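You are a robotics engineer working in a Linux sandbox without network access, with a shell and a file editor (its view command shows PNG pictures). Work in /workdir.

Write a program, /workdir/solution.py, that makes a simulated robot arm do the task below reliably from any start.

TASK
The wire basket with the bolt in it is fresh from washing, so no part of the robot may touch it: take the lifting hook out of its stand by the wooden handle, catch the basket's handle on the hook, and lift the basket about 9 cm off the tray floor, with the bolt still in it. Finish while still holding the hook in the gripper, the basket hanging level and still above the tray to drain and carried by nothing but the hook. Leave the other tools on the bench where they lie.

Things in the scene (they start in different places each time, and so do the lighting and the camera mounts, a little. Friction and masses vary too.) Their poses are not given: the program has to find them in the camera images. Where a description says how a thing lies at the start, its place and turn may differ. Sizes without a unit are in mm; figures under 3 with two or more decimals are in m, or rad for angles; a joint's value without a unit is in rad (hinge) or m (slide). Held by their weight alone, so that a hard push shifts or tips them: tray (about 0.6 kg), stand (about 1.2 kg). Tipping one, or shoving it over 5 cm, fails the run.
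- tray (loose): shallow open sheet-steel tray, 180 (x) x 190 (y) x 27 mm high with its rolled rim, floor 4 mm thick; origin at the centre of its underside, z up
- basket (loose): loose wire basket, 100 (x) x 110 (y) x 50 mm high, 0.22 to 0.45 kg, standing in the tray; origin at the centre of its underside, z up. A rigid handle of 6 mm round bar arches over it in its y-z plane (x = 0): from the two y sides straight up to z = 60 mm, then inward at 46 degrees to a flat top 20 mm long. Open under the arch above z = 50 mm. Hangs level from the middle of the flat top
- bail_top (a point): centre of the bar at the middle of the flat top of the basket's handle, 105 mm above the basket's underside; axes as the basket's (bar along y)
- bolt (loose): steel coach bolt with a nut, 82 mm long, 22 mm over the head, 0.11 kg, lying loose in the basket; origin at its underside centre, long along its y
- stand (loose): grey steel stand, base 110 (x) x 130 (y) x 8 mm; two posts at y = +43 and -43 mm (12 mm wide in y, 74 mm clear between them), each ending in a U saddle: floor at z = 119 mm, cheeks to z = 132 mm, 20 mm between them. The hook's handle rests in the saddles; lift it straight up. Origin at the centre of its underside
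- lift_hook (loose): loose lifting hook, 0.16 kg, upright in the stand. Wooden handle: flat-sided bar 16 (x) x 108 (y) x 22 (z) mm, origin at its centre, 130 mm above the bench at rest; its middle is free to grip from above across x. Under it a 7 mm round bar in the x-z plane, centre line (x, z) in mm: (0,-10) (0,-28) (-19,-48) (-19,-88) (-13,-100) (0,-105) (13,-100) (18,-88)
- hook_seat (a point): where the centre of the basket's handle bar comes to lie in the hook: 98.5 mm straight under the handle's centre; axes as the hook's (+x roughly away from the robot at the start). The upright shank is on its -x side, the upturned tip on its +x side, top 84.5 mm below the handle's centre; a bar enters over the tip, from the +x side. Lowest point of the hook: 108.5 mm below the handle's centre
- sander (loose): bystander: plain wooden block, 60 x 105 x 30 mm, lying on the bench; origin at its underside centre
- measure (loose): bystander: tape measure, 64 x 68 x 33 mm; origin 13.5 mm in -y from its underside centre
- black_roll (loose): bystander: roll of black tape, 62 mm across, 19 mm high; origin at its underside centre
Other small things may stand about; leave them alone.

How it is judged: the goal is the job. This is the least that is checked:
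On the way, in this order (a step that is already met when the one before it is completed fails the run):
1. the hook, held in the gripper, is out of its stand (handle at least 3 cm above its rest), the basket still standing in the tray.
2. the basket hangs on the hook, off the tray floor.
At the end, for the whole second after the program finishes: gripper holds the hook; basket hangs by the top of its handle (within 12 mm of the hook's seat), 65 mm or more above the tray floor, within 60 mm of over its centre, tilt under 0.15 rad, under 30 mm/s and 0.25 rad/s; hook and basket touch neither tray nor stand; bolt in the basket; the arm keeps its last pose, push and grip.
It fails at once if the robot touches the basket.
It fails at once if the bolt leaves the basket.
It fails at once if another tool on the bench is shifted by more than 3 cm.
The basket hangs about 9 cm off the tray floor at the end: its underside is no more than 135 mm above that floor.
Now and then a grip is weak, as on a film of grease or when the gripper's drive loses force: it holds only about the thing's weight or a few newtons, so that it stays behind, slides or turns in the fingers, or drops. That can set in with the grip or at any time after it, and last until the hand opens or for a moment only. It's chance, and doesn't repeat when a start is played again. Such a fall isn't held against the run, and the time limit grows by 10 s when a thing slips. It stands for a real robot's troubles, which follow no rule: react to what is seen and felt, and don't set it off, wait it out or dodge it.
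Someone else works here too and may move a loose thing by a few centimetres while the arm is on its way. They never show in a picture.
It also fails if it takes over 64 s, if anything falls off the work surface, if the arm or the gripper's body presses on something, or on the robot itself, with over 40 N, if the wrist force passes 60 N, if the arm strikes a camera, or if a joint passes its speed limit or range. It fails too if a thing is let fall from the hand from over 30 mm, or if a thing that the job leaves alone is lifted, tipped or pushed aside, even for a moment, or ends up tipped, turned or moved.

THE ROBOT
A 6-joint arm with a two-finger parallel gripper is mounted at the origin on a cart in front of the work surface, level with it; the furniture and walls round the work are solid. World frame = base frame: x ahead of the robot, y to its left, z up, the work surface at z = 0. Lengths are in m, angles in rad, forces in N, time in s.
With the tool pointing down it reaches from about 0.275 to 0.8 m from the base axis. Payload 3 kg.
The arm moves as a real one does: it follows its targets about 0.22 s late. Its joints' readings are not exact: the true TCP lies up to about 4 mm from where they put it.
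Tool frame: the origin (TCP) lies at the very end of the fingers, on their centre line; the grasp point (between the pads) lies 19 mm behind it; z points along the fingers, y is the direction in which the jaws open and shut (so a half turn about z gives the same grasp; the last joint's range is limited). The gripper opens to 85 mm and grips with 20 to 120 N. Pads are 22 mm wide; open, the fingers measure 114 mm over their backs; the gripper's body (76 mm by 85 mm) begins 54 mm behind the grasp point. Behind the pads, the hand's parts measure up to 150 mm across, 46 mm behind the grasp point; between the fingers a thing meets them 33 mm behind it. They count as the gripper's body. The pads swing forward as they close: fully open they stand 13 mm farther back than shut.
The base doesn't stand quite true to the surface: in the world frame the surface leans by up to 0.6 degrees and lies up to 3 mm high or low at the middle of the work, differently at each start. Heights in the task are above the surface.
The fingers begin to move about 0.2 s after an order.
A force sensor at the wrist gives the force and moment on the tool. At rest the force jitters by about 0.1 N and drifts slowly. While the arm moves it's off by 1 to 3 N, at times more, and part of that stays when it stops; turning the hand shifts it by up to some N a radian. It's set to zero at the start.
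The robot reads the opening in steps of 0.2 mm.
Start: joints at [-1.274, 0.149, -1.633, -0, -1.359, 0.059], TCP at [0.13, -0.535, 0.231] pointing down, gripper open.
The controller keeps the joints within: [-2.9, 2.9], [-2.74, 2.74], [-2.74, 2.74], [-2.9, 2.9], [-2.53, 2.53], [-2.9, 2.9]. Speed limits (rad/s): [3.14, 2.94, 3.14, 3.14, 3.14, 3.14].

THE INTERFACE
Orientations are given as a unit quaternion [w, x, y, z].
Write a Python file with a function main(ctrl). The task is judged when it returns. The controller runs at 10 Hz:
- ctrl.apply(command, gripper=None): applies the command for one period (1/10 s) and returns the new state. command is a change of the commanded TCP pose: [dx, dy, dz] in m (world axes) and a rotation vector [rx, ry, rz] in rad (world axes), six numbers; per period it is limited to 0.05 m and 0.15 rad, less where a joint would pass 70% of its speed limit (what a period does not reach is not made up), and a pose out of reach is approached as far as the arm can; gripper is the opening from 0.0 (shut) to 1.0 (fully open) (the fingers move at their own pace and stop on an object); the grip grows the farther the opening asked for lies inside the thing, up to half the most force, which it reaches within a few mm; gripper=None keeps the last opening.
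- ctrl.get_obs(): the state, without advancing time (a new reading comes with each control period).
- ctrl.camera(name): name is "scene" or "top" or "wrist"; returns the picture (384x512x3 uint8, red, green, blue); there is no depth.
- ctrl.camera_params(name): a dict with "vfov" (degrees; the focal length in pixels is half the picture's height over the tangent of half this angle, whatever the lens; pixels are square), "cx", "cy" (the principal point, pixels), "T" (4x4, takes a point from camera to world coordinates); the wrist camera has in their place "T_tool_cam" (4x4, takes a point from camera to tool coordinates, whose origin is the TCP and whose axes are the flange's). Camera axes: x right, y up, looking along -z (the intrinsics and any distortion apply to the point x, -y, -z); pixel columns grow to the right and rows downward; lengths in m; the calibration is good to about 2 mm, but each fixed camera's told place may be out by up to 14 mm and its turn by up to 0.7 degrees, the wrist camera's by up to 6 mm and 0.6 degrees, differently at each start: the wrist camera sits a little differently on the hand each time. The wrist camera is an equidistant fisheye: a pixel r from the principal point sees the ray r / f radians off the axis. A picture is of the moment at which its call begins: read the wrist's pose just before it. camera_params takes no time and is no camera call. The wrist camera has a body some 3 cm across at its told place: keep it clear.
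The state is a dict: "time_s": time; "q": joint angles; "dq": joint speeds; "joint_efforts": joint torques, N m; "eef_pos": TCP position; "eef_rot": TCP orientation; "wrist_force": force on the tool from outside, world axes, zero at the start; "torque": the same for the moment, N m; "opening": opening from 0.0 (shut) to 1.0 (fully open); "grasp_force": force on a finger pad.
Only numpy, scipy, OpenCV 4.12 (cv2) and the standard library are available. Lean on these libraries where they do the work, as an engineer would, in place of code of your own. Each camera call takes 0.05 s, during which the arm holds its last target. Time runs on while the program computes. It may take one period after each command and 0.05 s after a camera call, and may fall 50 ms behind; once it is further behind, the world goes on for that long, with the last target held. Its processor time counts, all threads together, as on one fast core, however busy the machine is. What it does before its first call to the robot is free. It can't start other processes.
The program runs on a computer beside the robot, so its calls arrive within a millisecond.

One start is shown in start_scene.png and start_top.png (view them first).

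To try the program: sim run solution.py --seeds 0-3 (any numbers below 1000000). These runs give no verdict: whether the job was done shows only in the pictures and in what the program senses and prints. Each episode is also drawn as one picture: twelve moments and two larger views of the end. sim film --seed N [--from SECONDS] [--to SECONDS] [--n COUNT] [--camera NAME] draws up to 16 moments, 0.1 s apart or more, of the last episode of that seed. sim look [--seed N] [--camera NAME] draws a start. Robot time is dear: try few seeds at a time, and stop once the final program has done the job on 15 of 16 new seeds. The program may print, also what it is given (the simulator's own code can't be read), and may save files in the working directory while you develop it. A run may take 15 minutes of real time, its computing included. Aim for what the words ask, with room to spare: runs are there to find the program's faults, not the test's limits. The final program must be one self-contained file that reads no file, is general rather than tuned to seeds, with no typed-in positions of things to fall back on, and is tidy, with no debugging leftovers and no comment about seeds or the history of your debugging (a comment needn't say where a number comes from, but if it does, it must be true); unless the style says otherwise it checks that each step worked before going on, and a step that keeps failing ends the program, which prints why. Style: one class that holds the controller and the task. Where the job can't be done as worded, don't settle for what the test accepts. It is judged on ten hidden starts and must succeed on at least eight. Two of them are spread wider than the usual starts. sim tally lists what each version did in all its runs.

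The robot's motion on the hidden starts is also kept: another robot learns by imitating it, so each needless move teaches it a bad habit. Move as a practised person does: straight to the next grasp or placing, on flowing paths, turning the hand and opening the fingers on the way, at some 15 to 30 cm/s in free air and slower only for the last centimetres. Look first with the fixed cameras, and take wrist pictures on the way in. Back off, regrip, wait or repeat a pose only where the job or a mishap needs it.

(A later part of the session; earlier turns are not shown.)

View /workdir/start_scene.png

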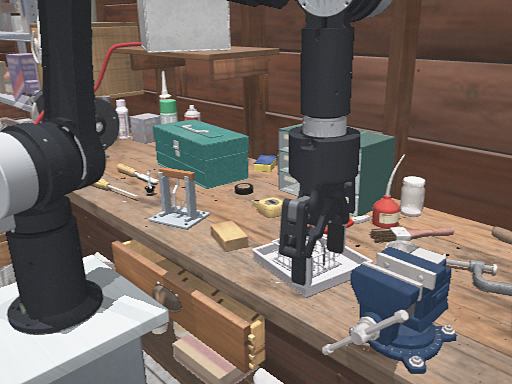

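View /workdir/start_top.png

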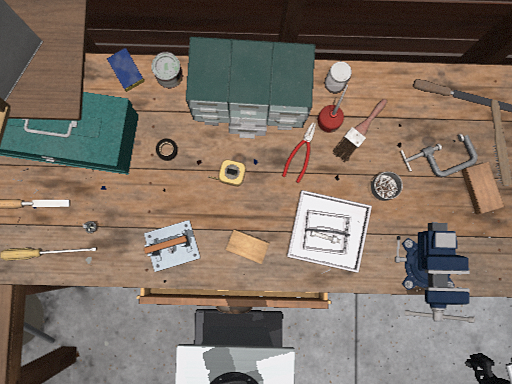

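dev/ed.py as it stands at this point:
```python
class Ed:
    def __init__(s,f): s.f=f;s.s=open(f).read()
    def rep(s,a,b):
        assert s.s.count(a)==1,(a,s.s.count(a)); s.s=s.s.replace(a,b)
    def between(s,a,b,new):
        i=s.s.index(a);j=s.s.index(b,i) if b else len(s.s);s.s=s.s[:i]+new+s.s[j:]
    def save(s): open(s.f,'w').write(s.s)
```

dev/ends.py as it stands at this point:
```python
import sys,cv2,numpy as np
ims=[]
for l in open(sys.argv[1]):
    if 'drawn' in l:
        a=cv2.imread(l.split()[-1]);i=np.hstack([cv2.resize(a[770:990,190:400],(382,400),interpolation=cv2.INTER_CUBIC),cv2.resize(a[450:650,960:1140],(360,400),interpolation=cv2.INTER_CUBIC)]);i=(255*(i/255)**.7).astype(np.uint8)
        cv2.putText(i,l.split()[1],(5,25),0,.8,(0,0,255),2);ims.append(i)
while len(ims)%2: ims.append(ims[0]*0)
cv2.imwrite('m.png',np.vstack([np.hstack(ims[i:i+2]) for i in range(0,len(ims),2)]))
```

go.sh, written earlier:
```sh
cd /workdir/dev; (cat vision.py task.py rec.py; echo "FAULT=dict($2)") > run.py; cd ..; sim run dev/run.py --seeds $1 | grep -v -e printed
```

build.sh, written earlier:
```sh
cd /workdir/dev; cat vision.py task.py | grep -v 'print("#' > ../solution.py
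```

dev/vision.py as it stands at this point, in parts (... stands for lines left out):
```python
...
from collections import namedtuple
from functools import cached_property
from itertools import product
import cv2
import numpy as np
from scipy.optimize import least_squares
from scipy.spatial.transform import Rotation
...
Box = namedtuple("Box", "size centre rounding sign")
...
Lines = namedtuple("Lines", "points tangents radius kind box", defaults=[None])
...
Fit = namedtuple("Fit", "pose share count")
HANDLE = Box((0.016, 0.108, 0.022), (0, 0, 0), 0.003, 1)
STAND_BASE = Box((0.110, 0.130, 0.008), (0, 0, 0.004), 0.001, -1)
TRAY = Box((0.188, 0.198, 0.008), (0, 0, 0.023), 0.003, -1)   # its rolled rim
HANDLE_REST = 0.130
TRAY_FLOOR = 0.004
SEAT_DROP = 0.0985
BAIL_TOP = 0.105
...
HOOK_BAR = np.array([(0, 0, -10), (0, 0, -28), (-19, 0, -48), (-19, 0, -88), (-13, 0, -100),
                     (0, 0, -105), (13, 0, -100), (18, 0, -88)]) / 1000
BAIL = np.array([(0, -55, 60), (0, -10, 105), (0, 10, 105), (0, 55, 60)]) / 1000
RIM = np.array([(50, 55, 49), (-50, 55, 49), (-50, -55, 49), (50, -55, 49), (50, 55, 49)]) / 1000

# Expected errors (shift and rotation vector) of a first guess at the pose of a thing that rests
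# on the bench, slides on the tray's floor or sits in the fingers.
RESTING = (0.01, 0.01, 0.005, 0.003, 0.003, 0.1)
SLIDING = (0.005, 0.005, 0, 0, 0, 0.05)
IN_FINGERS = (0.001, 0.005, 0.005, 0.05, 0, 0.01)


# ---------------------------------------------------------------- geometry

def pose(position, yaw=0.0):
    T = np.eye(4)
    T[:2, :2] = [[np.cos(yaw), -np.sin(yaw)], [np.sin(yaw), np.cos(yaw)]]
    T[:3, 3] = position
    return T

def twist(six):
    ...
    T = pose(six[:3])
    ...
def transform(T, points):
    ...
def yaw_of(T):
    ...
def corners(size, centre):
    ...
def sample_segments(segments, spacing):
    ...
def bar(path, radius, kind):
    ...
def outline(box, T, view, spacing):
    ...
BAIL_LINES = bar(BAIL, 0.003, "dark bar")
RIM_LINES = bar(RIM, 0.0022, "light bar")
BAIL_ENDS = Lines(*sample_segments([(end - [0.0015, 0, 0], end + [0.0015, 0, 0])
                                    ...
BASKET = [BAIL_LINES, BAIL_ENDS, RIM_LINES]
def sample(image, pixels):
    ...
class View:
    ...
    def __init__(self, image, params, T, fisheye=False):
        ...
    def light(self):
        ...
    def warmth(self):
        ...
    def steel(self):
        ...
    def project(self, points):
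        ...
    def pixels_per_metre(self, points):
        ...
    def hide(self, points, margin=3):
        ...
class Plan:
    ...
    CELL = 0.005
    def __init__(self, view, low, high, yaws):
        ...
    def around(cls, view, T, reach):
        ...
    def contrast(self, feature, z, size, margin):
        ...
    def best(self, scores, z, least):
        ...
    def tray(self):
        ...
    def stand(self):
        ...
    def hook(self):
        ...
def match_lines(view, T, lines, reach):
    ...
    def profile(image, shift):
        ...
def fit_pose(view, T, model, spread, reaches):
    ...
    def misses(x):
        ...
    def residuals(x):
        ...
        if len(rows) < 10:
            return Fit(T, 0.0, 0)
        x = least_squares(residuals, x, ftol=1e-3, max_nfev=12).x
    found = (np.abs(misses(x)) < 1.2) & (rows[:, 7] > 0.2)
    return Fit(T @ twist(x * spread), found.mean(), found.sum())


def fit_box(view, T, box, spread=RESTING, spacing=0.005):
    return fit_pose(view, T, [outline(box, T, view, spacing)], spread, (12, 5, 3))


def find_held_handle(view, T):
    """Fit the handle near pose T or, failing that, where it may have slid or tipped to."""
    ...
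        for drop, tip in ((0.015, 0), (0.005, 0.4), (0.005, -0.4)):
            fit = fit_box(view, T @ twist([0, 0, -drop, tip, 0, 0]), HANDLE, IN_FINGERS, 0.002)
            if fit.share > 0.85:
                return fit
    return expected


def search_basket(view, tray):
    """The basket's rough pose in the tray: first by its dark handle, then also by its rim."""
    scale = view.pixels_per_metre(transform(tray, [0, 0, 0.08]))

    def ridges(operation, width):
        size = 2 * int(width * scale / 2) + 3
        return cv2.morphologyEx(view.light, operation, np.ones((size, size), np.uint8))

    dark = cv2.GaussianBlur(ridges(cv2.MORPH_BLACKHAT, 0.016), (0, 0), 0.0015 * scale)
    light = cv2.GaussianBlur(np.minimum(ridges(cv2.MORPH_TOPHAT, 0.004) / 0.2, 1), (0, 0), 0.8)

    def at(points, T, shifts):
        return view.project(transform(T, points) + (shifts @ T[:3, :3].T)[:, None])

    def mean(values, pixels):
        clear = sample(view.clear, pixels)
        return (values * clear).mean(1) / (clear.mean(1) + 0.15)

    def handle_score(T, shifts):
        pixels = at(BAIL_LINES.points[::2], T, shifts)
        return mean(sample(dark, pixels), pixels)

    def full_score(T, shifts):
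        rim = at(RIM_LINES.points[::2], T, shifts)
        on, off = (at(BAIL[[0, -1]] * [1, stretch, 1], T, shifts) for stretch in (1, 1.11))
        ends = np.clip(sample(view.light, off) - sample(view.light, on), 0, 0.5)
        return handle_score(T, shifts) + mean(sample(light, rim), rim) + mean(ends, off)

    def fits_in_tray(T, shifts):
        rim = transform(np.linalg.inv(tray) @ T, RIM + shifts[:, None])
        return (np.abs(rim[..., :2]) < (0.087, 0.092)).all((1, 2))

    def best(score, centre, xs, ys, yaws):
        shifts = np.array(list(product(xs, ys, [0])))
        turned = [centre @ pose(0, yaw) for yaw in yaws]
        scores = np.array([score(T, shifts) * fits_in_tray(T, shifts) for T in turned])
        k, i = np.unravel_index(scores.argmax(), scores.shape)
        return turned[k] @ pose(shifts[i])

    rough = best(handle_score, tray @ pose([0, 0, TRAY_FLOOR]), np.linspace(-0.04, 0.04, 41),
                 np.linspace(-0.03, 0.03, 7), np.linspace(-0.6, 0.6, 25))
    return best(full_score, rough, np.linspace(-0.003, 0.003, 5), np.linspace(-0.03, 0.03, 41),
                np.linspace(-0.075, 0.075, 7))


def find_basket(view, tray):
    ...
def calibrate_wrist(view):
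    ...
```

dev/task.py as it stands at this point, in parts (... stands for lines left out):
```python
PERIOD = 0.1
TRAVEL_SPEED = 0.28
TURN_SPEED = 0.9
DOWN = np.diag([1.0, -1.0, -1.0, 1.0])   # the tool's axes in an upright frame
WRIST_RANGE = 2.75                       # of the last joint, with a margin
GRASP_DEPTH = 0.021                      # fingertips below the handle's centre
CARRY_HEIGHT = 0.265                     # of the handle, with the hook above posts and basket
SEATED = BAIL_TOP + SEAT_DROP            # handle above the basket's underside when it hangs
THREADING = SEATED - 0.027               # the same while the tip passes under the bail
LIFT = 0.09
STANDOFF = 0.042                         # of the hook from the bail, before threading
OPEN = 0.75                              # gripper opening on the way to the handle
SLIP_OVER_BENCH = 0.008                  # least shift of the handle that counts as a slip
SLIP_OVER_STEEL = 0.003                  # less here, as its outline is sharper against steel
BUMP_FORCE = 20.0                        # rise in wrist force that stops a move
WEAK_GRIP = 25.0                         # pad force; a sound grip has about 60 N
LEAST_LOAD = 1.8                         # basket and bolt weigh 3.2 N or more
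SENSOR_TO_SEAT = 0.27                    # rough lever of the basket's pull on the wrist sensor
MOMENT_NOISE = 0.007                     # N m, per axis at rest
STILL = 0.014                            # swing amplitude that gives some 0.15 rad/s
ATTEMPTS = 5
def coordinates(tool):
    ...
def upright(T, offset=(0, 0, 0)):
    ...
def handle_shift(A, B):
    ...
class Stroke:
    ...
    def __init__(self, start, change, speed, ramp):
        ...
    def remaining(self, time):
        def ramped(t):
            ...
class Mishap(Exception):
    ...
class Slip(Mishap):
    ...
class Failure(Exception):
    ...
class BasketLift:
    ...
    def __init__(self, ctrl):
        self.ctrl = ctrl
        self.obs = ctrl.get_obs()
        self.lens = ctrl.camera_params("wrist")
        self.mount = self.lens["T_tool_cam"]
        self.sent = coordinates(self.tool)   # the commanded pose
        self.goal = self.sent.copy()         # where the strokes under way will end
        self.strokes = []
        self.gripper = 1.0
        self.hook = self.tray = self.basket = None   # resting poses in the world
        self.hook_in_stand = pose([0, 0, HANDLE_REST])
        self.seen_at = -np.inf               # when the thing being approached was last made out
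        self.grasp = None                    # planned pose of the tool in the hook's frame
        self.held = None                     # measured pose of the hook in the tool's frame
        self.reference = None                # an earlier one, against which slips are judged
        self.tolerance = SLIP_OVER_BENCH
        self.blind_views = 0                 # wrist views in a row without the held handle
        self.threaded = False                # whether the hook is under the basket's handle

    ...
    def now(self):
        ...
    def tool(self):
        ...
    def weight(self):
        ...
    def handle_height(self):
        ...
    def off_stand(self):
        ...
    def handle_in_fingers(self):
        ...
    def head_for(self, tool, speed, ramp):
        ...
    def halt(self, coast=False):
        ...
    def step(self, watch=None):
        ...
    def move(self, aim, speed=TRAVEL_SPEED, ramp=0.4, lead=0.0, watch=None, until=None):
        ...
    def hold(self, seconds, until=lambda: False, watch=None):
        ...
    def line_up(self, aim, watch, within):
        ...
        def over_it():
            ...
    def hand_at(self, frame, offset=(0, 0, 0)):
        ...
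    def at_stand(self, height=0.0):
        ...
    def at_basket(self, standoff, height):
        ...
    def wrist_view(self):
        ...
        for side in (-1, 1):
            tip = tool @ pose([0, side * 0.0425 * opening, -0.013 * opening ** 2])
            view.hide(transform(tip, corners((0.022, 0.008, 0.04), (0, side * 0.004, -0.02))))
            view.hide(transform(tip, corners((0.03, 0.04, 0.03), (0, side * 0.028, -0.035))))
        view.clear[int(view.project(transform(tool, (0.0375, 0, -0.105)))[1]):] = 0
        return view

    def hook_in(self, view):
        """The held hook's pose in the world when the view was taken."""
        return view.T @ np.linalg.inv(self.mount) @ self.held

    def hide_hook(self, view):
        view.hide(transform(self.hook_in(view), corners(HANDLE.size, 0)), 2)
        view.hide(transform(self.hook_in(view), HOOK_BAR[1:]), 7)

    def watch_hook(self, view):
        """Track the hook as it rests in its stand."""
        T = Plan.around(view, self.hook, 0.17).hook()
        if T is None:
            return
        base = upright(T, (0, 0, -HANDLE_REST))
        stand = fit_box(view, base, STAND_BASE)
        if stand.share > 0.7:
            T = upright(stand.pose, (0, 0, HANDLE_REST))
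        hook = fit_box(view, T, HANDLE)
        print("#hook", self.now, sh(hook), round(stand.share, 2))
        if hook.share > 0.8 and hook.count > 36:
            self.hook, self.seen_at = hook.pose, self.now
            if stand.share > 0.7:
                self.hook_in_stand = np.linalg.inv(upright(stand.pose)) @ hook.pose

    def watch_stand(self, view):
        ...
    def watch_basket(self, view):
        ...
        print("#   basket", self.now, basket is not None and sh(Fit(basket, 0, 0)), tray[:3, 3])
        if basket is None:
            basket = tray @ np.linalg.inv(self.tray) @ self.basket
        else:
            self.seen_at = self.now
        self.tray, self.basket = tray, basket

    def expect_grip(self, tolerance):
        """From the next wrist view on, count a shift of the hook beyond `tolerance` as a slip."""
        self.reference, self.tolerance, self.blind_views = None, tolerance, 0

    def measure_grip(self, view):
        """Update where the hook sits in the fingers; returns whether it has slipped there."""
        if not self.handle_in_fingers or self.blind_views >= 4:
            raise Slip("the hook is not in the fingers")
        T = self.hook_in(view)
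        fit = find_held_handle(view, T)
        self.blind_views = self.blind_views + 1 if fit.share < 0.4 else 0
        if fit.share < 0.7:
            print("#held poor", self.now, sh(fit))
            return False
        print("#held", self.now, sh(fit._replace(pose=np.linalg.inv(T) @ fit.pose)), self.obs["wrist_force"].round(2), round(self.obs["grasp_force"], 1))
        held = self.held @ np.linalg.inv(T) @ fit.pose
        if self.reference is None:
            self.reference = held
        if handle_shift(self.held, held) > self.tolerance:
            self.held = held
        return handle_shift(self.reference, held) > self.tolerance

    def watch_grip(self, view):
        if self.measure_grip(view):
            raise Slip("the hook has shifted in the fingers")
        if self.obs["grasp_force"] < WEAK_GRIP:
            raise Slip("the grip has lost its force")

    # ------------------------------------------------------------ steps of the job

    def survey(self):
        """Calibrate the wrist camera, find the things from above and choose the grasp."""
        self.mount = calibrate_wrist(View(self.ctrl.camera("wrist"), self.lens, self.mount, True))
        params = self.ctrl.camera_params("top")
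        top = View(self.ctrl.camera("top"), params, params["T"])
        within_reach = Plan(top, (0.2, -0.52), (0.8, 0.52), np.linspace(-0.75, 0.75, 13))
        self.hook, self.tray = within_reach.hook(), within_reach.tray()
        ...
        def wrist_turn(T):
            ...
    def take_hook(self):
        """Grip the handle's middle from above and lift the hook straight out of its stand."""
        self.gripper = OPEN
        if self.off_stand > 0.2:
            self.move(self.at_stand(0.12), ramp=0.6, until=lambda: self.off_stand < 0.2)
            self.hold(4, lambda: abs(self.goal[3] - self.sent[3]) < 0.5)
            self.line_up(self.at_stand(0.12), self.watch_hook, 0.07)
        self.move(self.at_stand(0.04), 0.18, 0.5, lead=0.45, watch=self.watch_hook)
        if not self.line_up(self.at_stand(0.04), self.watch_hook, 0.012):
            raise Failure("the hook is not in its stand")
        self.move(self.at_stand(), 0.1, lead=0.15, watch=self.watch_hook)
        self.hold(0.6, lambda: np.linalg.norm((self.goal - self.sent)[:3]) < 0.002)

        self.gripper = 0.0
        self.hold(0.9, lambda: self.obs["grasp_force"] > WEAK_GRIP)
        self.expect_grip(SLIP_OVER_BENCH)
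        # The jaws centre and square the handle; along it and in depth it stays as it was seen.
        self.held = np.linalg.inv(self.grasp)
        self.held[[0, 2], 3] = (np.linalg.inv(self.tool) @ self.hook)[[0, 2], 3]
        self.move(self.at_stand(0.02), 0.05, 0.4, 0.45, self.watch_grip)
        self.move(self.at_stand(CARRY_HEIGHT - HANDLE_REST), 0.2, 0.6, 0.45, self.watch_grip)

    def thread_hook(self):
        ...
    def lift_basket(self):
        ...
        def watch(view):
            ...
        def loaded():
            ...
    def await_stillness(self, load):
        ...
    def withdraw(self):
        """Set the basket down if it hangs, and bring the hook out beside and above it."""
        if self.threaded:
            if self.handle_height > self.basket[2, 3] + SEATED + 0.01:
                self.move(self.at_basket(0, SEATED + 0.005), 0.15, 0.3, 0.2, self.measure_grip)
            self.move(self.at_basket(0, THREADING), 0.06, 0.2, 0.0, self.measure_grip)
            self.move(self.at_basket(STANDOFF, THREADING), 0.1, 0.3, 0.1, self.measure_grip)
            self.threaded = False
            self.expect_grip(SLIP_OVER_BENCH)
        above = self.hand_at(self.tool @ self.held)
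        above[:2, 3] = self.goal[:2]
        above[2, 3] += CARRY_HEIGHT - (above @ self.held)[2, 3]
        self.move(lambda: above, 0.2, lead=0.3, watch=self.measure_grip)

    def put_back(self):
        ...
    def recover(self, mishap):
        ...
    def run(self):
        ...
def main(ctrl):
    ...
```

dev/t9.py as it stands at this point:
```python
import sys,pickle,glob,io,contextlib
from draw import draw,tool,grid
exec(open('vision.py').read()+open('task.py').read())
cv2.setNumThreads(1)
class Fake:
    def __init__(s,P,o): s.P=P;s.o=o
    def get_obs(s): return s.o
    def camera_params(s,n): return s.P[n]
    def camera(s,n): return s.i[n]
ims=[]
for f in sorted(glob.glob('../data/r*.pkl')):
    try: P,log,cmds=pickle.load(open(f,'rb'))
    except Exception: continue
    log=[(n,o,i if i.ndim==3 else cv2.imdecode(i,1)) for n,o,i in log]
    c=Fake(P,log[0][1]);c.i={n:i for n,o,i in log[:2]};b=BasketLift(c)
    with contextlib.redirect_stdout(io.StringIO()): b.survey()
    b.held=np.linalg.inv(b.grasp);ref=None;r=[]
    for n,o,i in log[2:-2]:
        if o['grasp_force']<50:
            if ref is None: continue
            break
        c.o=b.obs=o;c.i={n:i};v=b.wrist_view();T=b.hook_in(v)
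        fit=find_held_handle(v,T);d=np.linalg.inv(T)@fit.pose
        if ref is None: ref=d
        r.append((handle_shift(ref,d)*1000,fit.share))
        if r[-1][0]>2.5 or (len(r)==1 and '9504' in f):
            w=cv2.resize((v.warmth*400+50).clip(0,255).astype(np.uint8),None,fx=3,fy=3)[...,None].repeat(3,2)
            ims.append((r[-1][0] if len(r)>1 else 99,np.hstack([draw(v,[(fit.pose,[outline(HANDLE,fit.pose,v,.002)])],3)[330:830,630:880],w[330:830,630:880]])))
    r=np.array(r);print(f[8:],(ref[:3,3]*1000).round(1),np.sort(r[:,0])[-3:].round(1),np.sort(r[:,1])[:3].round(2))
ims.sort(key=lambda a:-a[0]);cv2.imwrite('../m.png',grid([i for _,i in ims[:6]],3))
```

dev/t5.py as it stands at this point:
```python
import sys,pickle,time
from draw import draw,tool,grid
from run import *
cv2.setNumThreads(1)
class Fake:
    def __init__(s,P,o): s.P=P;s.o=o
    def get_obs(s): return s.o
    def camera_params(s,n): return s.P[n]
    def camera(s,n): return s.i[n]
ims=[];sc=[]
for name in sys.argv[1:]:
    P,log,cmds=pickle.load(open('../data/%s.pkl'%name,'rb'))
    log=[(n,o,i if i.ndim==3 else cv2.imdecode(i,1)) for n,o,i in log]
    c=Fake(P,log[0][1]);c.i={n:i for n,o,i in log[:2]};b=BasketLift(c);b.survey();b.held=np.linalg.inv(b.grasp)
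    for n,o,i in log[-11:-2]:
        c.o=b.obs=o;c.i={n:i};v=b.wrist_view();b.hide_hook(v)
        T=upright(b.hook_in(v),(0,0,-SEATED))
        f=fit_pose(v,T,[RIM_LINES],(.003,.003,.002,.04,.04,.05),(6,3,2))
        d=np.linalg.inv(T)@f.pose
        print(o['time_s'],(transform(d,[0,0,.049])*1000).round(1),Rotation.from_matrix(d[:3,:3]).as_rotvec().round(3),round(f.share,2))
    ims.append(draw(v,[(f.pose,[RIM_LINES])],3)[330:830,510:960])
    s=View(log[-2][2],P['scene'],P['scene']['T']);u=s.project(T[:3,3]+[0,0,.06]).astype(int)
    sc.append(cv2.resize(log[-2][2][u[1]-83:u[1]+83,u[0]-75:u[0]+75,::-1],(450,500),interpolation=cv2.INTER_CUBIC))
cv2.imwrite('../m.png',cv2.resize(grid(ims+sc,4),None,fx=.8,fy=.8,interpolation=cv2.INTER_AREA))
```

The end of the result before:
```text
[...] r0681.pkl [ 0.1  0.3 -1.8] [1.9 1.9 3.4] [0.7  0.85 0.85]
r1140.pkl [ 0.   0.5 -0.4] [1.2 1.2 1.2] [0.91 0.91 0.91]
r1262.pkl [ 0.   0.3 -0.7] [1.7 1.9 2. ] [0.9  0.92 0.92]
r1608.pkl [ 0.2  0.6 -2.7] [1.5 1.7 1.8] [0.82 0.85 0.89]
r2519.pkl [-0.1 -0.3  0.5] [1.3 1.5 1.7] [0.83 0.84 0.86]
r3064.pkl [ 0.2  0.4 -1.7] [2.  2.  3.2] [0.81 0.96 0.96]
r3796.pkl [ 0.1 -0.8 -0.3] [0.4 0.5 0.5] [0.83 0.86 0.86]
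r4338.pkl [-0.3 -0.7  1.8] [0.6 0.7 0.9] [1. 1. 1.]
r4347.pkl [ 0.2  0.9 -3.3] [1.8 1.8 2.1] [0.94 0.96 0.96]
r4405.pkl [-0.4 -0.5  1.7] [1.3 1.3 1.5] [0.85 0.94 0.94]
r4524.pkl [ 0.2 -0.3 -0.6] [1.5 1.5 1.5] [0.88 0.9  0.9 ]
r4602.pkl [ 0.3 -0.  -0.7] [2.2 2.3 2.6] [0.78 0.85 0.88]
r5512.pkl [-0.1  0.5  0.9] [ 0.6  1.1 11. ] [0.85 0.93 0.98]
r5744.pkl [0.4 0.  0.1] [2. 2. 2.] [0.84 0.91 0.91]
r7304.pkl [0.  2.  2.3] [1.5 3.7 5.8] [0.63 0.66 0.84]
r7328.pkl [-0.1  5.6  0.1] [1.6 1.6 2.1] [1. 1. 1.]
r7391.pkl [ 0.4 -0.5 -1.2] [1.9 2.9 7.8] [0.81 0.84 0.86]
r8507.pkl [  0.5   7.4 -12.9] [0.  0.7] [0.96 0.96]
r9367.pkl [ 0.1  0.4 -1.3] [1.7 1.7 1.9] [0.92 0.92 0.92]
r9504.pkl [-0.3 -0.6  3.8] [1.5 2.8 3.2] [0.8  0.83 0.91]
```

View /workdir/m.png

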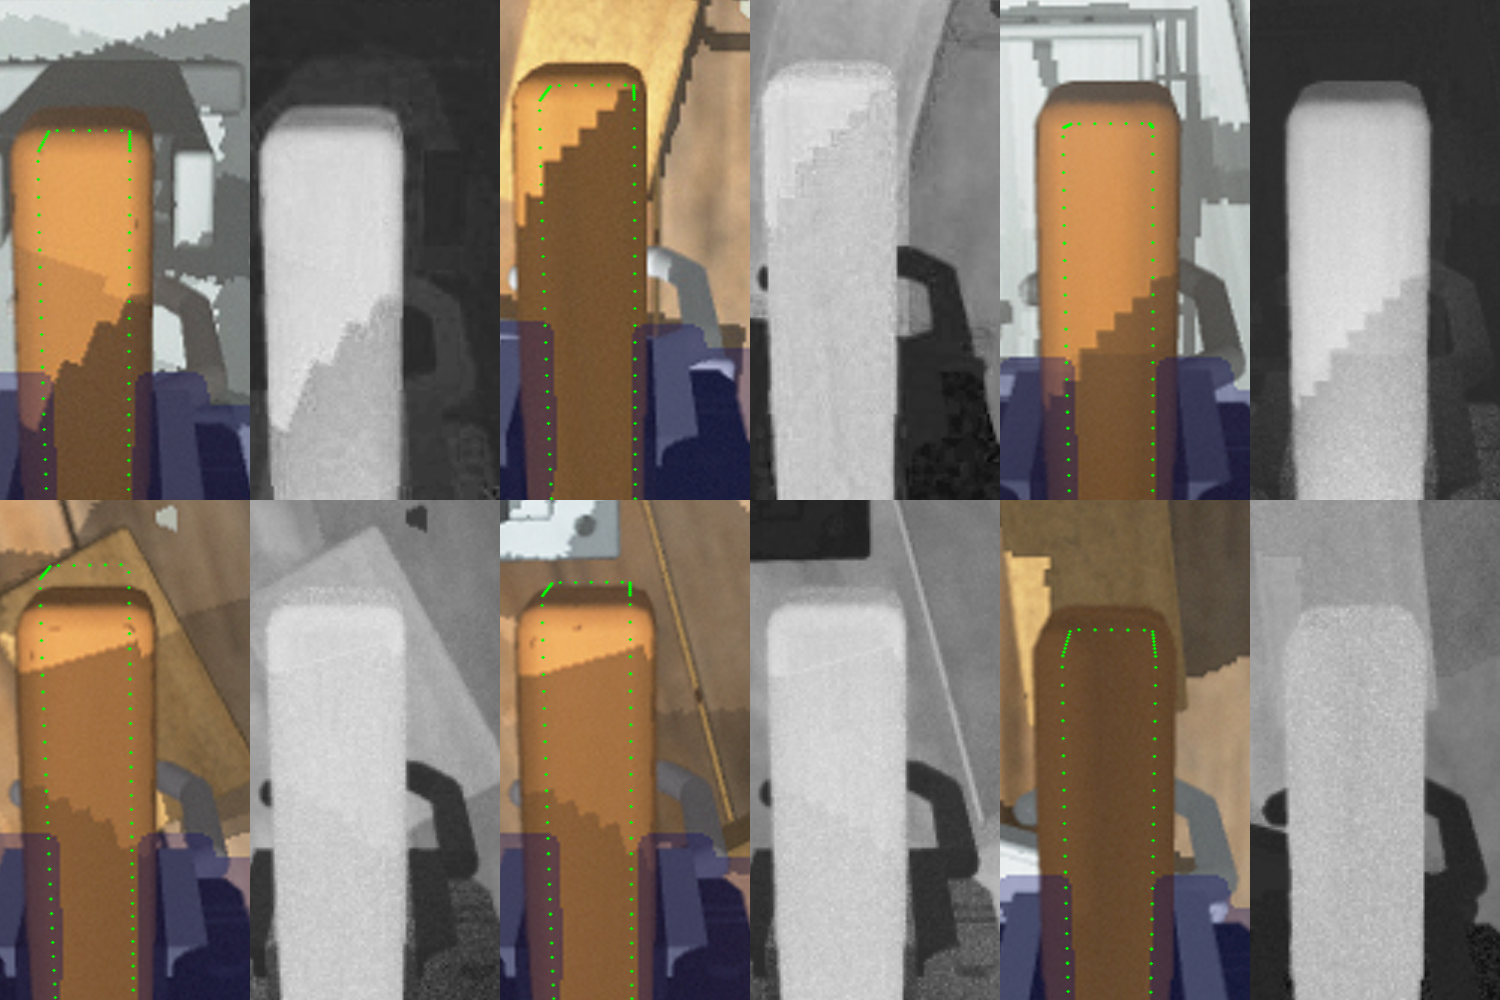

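```bash
cd /workdir/dev; python3 - <<'E'
from ed import Ed
e=Ed('vision.py')
e.between("def fit_box","def search_basket",'''def fit_box(view, T, box, spread=RESTING, spacing=0.005, reaches=WIDE):
    return fit_pose(view, T, [outline(box, T, view, spacing)], spread, reaches)


def find_held_handle(view, T, reaches):
    """Fit the handle near pose T or, failing that, where it may have slid or tipped to."""
    expected = fit_box(view, T, HANDLE, IN_FINGERS, 0.002, reaches)
    if expected.share < 0.6:
        for drop, tip in ((0.012, 0), (0.005, 0.4), (0.005, -0.4)):
            fit = fit_box(view, T @ twist([0, 0, -drop, tip, 0, 0]), HANDLE, IN_FINGERS, 0.002)
            if fit.share > 0.85:
                return fit
    return expected


''')
e.rep("IN_FINGERS = (0.001, 0.005, 0.005, 0.05, 0, 0.01)\n","IN_FINGERS = (0.001, 0.005, 0.005, 0.05, 0, 0.01)\n# Search distances, in pixels, of the rounds of a fit from a rough or a close first guess.\nWIDE = (12, 5, 3)\nNARROW = (3, 2)\n")
e.s=e.s.replace(", (3, 2))",", NARROW)")
e.save()
e=Ed('task.py')
e.between("    def expect_grip","    def watch_grip",'''    def expect_grip(self, tolerance):
        """From the next wrist view on, count a shift of the hook beyond `tolerance` as a slip."""
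        self.tolerance, self.renew_reference = tolerance, True
        self.blind_views = self.shifted_views = 0

    def measure_grip(self, view):
        """Update where the hook sits in the fingers; returns whether it has slipped there."""
        if not self.handle_in_fingers or self.blind_views >= 4:
            raise Slip("the hook is not in the fingers")
        tool = self.tool_in(view)
        if self.reference is None:
            fit = find_held_handle(view, tool @ self.held, WIDE)
        else:
            fit = find_held_handle(view, tool @ self.reference, NARROW)
        self.blind_views = self.blind_views + 1 if fit.share < 0.4 else 0
        print("#held", self.now, sh(fit._replace(pose=np.linalg.inv(tool @ self.held) @ fit.pose)), self.obs["wrist_force"].round(2), round(self.obs["grasp_force"], 1))
        if fit.share < 0.7:
            return False
        seen = np.linalg.inv(tool) @ fit.pose
        if self.renew_reference:
            self.reference, self.renew_reference = seen, False
            if handle_shift(self.held, seen) > self.tolerance:
                self.held = seen
        # Wood passing behind the handle can spoil one view, so a slip has to show in two.
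        shifted = handle_shift(self.reference, seen) > self.tolerance
        self.shifted_views = self.shifted_views + 1 if shifted else 0
        if self.shifted_views < 2:
            return False
        self.held = self.reference = seen
        return True

''')
e.between("    def hook_in","    def watch_hook",'''    def tool_in(self, view):
        """The tool's pose when the wrist view was taken."""
        return view.T @ np.linalg.inv(self.mount)

    def hide_hook(self, view):
        hook = self.tool_in(view) @ self.held
        view.hide(transform(hook, corners(HANDLE.size, 0)), 2)
        view.hide(transform(hook, HOOK_BAR[1:]), 7)

''')
e.rep("        self.expect_grip(SLIP_OVER_BENCH)\n        # The jaws","        self.reference = None\n        self.expect_grip(SLIP_OVER_BENCH)\n        # The jaws")
e.rep("# an earlier one, against which slips are judged\n","# the same as seen, against which slips are judged\n        self.renew_reference = True\n")
e.rep("# measured pose of the hook in the tool's frame","# pose of the held hook in the tool's frame")
e.rep("without the held handle\n","without the held handle\n        self.shifted_views = 0               # and with the handle away from the reference\n")
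e.save()
e=Ed('t9.py')
e.rep("T=b.hook_in(v)","T=b.tool_in(v)@b.held")
e.rep("find_held_handle(v,T)","find_held_handle(v,T,WIDE) if ref is None else find_held_handle(v,T@ref,NARROW)")
e.save()
E
sed -i 's/b.hook_in(v)/b.tool_in(v)@b.held/' t5.py; python3 t9.py;  sh go.sh 100; sh go.sh 102 "force=2.2,at=1.5,hide=1";  f=$(ls -t ../data/*.txt|head -1); grep -A14 -m1 loaded $f | cut -c1-120; grep -e placed -e swing -e loaded $f ../data/r9504.txt
```

```text
r0681.pkl [ 0.1  0.3 -1.8] [1.1 1.2 1.3] [0.77 0.87 0.87]
r1140.pkl [ 0.   0.5 -0.4] [0.7 0.7 0.8] [0.91 0.93 0.94]
r1262.pkl [ 0.   0.3 -0.7] [1.2 1.2 1.3] [0.94 0.94 0.94]
r1608.pkl [ 0.2  0.6 -2.7] [0.8 0.9 0.9] [0.81 0.87 0.91]
r2519.pkl [-0.1 -0.3  0.5] [1.  1.2 1.2] [0.86 0.86 0.89]
r3064.pkl [ 0.2  0.4 -1.7] [1.3 1.3 1.3] [0.96 0.96 0.96]
r3796.pkl [ 0.1 -0.8 -0.3] [0.2 0.4 0.4] [0.86 0.86 0.86]
r4338.pkl [-0.3 -0.7  1.8] [0.6 0.6 0.7] [1. 1. 1.]
r4347.pkl [ 0.2  0.9 -3.3] [1.1 1.1 1.1] [0.96 0.96 0.96]
r4405.pkl [-0.4 -0.5  1.7] [3.2 3.3 3.5] [0.95 0.96 0.96]
r4524.pkl [ 0.2 -0.3 -0.6] [1.  1.1 1.3] [0.92 0.94 0.94]
r4602.pkl [ 0.3 -0.  -0.7] [1.3 1.5 1.6] [0.81 0.86 0.89]
r5512.pkl [-0.1  0.5  0.9] [0.4 0.5 0.8] [0.95 0.98 1.  ]
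r5744.pkl [0.4 0.  0.1] [1.1 1.1 1.1] [0.88 0.9  0.91]
r7304.pkl [0.  2.  2.3] [2.4 2.5 2.6] [0.85 0.88 0.95]
r7328.pkl [-0.1  5.6  0.1] [1. 1. 1.] [1. 1. 1.]
r7391.pkl [ 0.4 -0.5 -1.2] [1.2 1.4 1.7] [0.86 0.89 0.95]
r8507.pkl [  0.5   7.4 -12.9] [0.  1.1] [0.92 0.96]
r9367.pkl [ 0.1  0.4 -1.3] [1.1 1.1 1.1] [0.92 0.93 0.93]
r9504.pkl [-0.3 -0.6  3.8] [3.  3.1 3.1] [0.78 0.84 0.94]
seed 100: ran (14.37 s, 0.17 s of it while the program computed)
  peaks (forces smoothed over 0.04 s; joint_speed as a share of its limit): {'wrist_N': 10.71, 'joint_speed': 0.38}
    /workdir/data/r9504 13.0 s: the basket hangs on the hook
seed 100 drawn, picture: /workdir/pics/film_42_100.png
1 run
seed 102: ran (30.99 s, 0.34 s of it while the program computed)
  peaks (forces smoothed over 0.04 s; joint_speed as a share of its limit): {'wrist_N': 11.18, 'joint_speed': 0.22}
    /workdir/data/r5512 11.4 s: the hook has shifted in the fingers
    29.4 s: the basket hangs on the hook
seed 102 drawn, picture: /workdir/pics/film_43_102.png
1 run
#loaded 10.5167 -0.0006568383370403885
#held 10.6667 [-0.   0.1  0.6] yaw 0.006 rp [0.    0.019] sh 1.00 n 44 [-0.06  0.2  -3.18] 58.0
#held 10.8167 [-0.   0.1  0.2] yaw 0.006 rp [0.    0.021] sh 1.00 n 44 [ 0.2   0.23 -3.22] 58.0
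#held 10.9667 [-0.1  0.1 -0.5] yaw 0.006 rp [0.    0.022] sh 1.00 n 44 [ 0.14  0.17 -3.14] 58.0
#held 11.1167 [-0.1  0.1 -1. ] yaw 0.006 rp [0.   0.02] sh 1.00 n 45 [ 0.01  0.32 -3.29] 58.0
#held 11.2667 [-0.1  0.1 -1.8] yaw 0.006 rp [0.    0.017] sh 1.00 n 46 [ 0.04  0.3  -3.42] 58.0
#held 11.4167 [-0.   0.1 -3.2] yaw 0.004 rp [0.    0.019] sh 1.00 n 46 [ 0.2   0.21 -3.37] 58.0
11.4 s: the hook has shifted in the fingers
#held 11.5667 [-0.1  0.1 -4.9] yaw 0.002 rp [0.    0.002] sh 1.00 n 49 [ 0.13  0.81 -2.32] 58.0
#held 11.7167 [-0.  -0.1 -8.2] yaw -0.002 rp [-0.     0.005] sh 1.00 n 54 [-0.74 -0.07 -2.21] 58.0
#held 11.8667 [ 0.1  0.2 -2.5] yaw 0.000 rp [0.    0.002] sh 1.00 n 52 [-0.74  0.54 -1.85] 58.0
#held 12.0167 [ 0.   0.2 -2.5] yaw -0.000 rp [-0.     0.004] sh 1.00 n 53 [ 0.98  0.83 -2.14] 58.0
#held 12.1667 [ 0.   0.1 -2.7] yaw 0.001 rp [-0.    -0.002] sh 1.00 n 54 [ 0.47 -0.1  -1.62] 58.0
#held 12.3167 [ 0.1  0.1 -2.8] yaw -0.001 rp [ 0.    -0.003] sh 1.00 n 54 [ 0.14  0.26 -1.75] 58.0
#held 12.4667 [ 0.1  0.1 -2.8] yaw 0.000 rp [-0.    -0.002] sh 1.00 n 53 [ 0.56  0.07 -0.84] 58.0
../data/r5512.txt:#loaded 10.5167 -0.0006568383370403885
../data/r5512.txt:#placed 17.4167 [-0.2133 -0.4283  3.9663] [-0.1641  0.6566  3.7248]
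../data/r5512.txt:#loaded 27.0167 0.0018050951554355044
../data/r5512.txt:#swing 0.0076434650566414375 load 3.9 n 5
../data/r9504.txt:#loaded 10.5667 -0.002707260713801063
../data/r9504.txt:#swing 0.0 load 3.1 n 5
```

```bash
cd /workdir; sh dev/build.sh; awk 'length>100' solution.py; grep -n 'sh(\|print' solution.py; sim run solution.py --seeds 200-207 | grep -v printed > o1.txt; grep -v drawn o1.txt; python3 dev/ends.py o1.txt
```

View /workdir/m.png

```text
817:                    print(f"{self.now:.1f} s: the basket hangs on the hook")
820:                    print(f"{self.now:.1f} s: {mishap}")
824:            print(f"{self.now:.1f} s: giving up: {reason}")
seed 200: ran (14.42 s, 0.17 s of it while the program computed)
  peaks (forces smoothed over 0.04 s; joint_speed as a share of its limit): {'wrist_N': 8.09, 'joint_speed': 0.28}
    13.1 s: the basket hangs on the hook
seed 201: ran (15.74 s, 0.19 s of it while the program computed)
  peaks (forces smoothed over 0.04 s; joint_speed as a share of its limit): {'wrist_N': 10.23, 'joint_speed': 0.23}
    14.4 s: the basket hangs on the hook
seed 202: ran (14.24 s, 0.19 s of it while the program computed)
  peaks (forces smoothed over 0.04 s; joint_speed as a share of its limit): {'wrist_N': 9.63, 'joint_speed': 0.24}
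    12.9 s: the basket hangs on the hook
seed 203: ran (14.18 s, 0.18 s of it while the program computed)
  peaks (forces smoothed over 0.04 s; joint_speed as a share of its limit): {'wrist_N': 10.6, 'joint_speed': 0.24}
    12.9 s: the basket hangs on the hook
seed 204: ran (14.49 s, 0.19 s of it while the program computed)
  peaks (forces smoothed over 0.04 s; joint_speed as a share of its limit): {'wrist_N': 9.81, 'joint_speed': 0.25}
    13.2 s: the basket hangs on the hook
seed 205: ran (14.45 s, 0.2 s of it while the program computed)
  peaks (forces smoothed over 0.04 s; joint_speed as a share of its limit): {'wrist_N': 10.48, 'joint_speed': 0.29}
    13.2 s: the basket hangs on the hook
seed 206: ran (14.49 s, 0.19 s of it while the program computed)
  peaks (forces smoothed over 0.04 s; joint_speed as a share of its limit): {'wrist_N': 8.88, 'joint_speed': 0.28}
    13.2 s: the basket hangs on the hook
seed 207: ran (14.22 s, 0.17 s of it while the program computed)
  peaks (forces smoothed over 0.04 s; joint_speed as a share of its limit): {'wrist_N': 10.73, 'joint_speed': 0.25}
    12.9 s: the basket hangs on the hook
8 run
```

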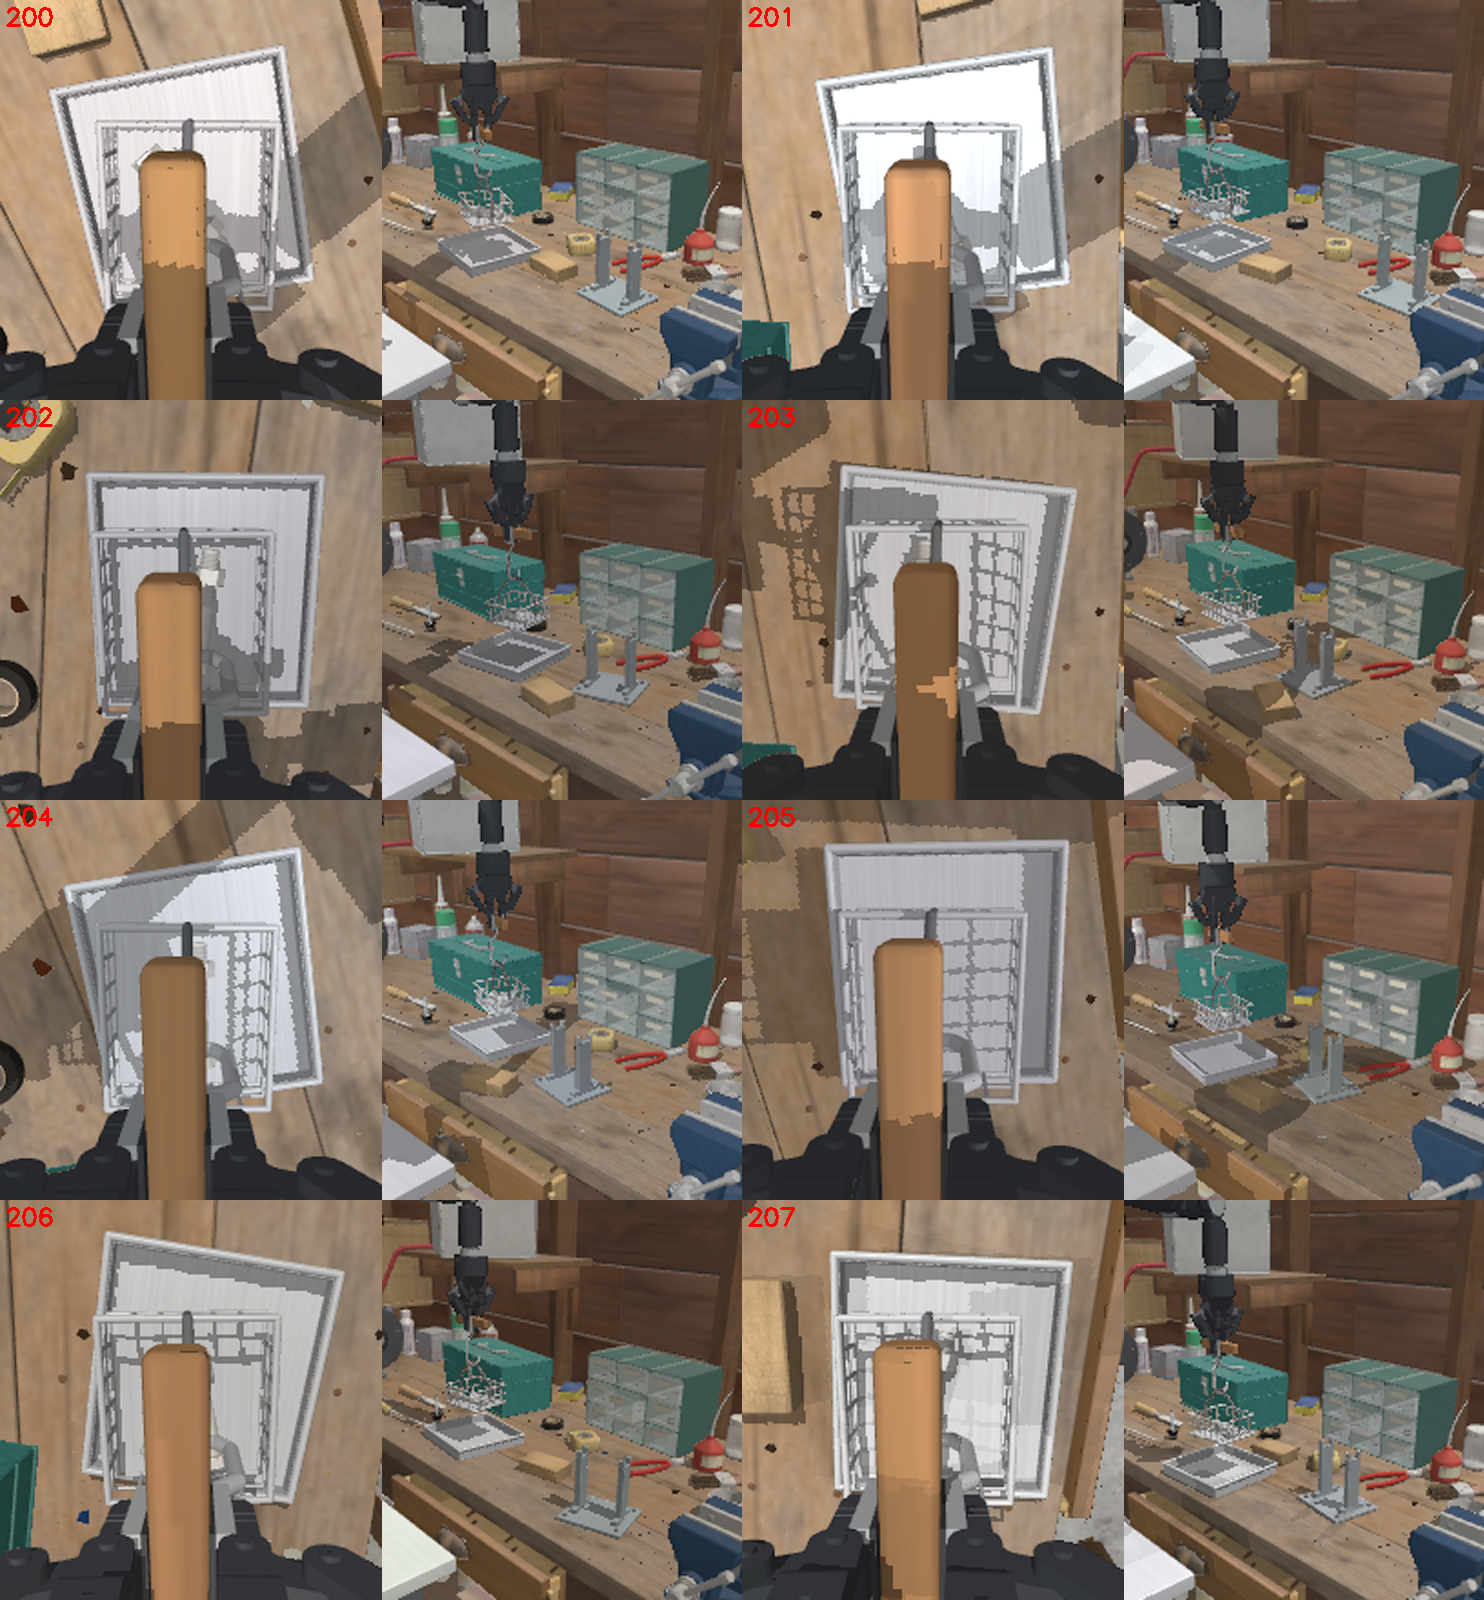

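```bash
cd /workdir; sim run solution.py --seeds 208-215 | grep -v printed > o2.txt; grep -v drawn o2.txt; python3 dev/ends.py o2.txt; sim tally | tail -8
```

View /workdir/m.png

```text
seed 208: ran (14.7 s, 0.2 s of it while the program computed)
  peaks (forces smoothed over 0.04 s; joint_speed as a share of its limit): {'wrist_N': 9.5, 'joint_speed': 0.29}
    13.4 s: the basket hangs on the hook
seed 209: ran (16.01 s, 0.16 s of it while the program computed)
  peaks (forces smoothed over 0.04 s; joint_speed as a share of its limit): {'wrist_N': 9.13, 'joint_speed': 0.26}
    14.7 s: the basket hangs on the hook
seed 210: ran (14.57 s, 0.17 s of it while the program computed)
  peaks (forces smoothed over 0.04 s; joint_speed as a share of its limit): {'wrist_N': 10.67, 'joint_speed': 0.28}
    13.3 s: the basket hangs on the hook
seed 211: ran (14.4 s, 0.2 s of it while the program computed)
  peaks (forces smoothed over 0.04 s; joint_speed as a share of its limit): {'wrist_N': 13.27, 'joint_speed': 0.24}
    13.1 s: the basket hangs on the hook
seed 212: ran (14.87 s, 0.17 s of it while the program computed)
  peaks (forces smoothed over 0.04 s; joint_speed as a share of its limit): {'wrist_N': 7.05, 'joint_speed': 0.27}
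    13.6 s: the basket hangs on the hook
seed 213: ran (14.97 s, 0.17 s of it while the program computed)
  peaks (forces smoothed over 0.04 s; joint_speed as a share of its limit): {'wrist_N': 5.88, 'joint_speed': 0.31}
    13.7 s: the basket hangs on the hook
seed 214: ran (14.62 s, 0.17 s of it while the program computed)
  peaks (forces smoothed over 0.04 s; joint_speed as a share of its limit): {'wrist_N': 11.44, 'joint_speed': 0.3}
    13.3 s: the basket hangs on the hook
seed 215: ran (13.97 s, 0.17 s of it while the program computed)
  peaks (forces smoothed over 0.04 s; joint_speed as a share of its limit): {'wrist_N': 12.53, 'joint_speed': 0.23}
    12.7 s: the basket hangs on the hook
8 run
version 12, dev/run.py: 1 runs, on seeds 17; peak wrist force 14 N, highest fall 106 mm, largest shift of a thing to be left alone 0 mm
version 13, dev/run.py: 1 runs, on seeds 17; peak wrist force 14 N, highest fall 0 mm, largest shift of a thing to be left alone 0 mm
version 14, dev/run.py: 1 runs, on seeds 18; peak wrist force 11 N, highest fall 41 mm, largest shift of a thing to be left alone 0 mm
version 15, solution.py: 8 runs, on seeds 100-107; peak wrist force 14 N, highest fall 0 mm, largest shift of a thing to be left alone 0 mm
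version 16, dev/run.py: 3 runs, on seeds 100,102-103; peak wrist force 11 N, highest fall 0 mm, largest shift of a thing to be left alone 0 mm
version 17, dev/run.py: 1 runs, on seeds 100; peak wrist force 11 N, highest fall 0 mm, largest shift of a thing to be left alone 0 mm
version 18, dev/run.py: 1 runs, on seeds 102; peak wrist force 11 N, highest fall 0 mm, largest shift of a thing to be left alone 0 mm
version 19, solution.py as it stands: 16 runs, on seeds 200-215; peak wrist force 13 N, highest fall 0 mm, largest shift of a thing to be left alone 0 mm
```

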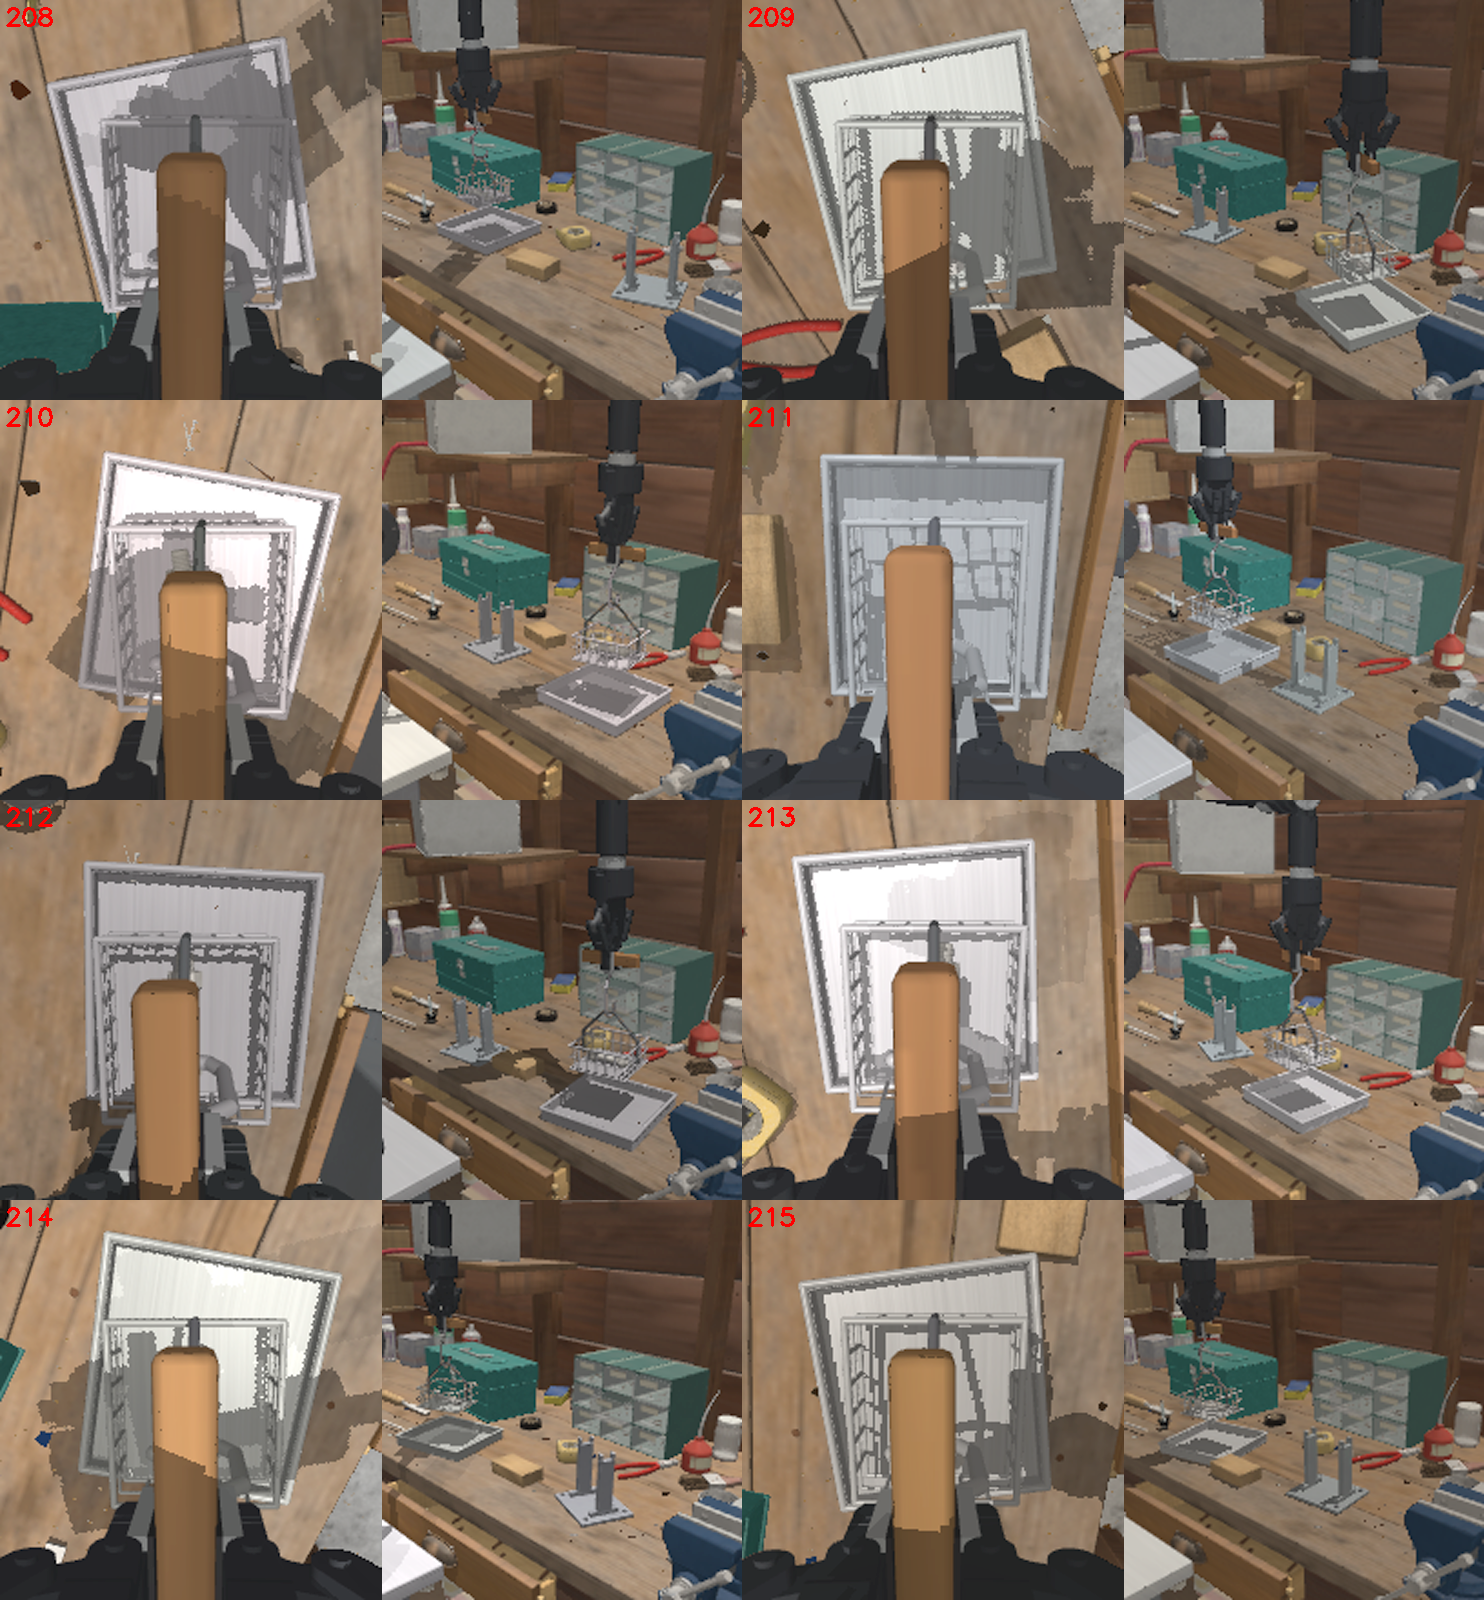

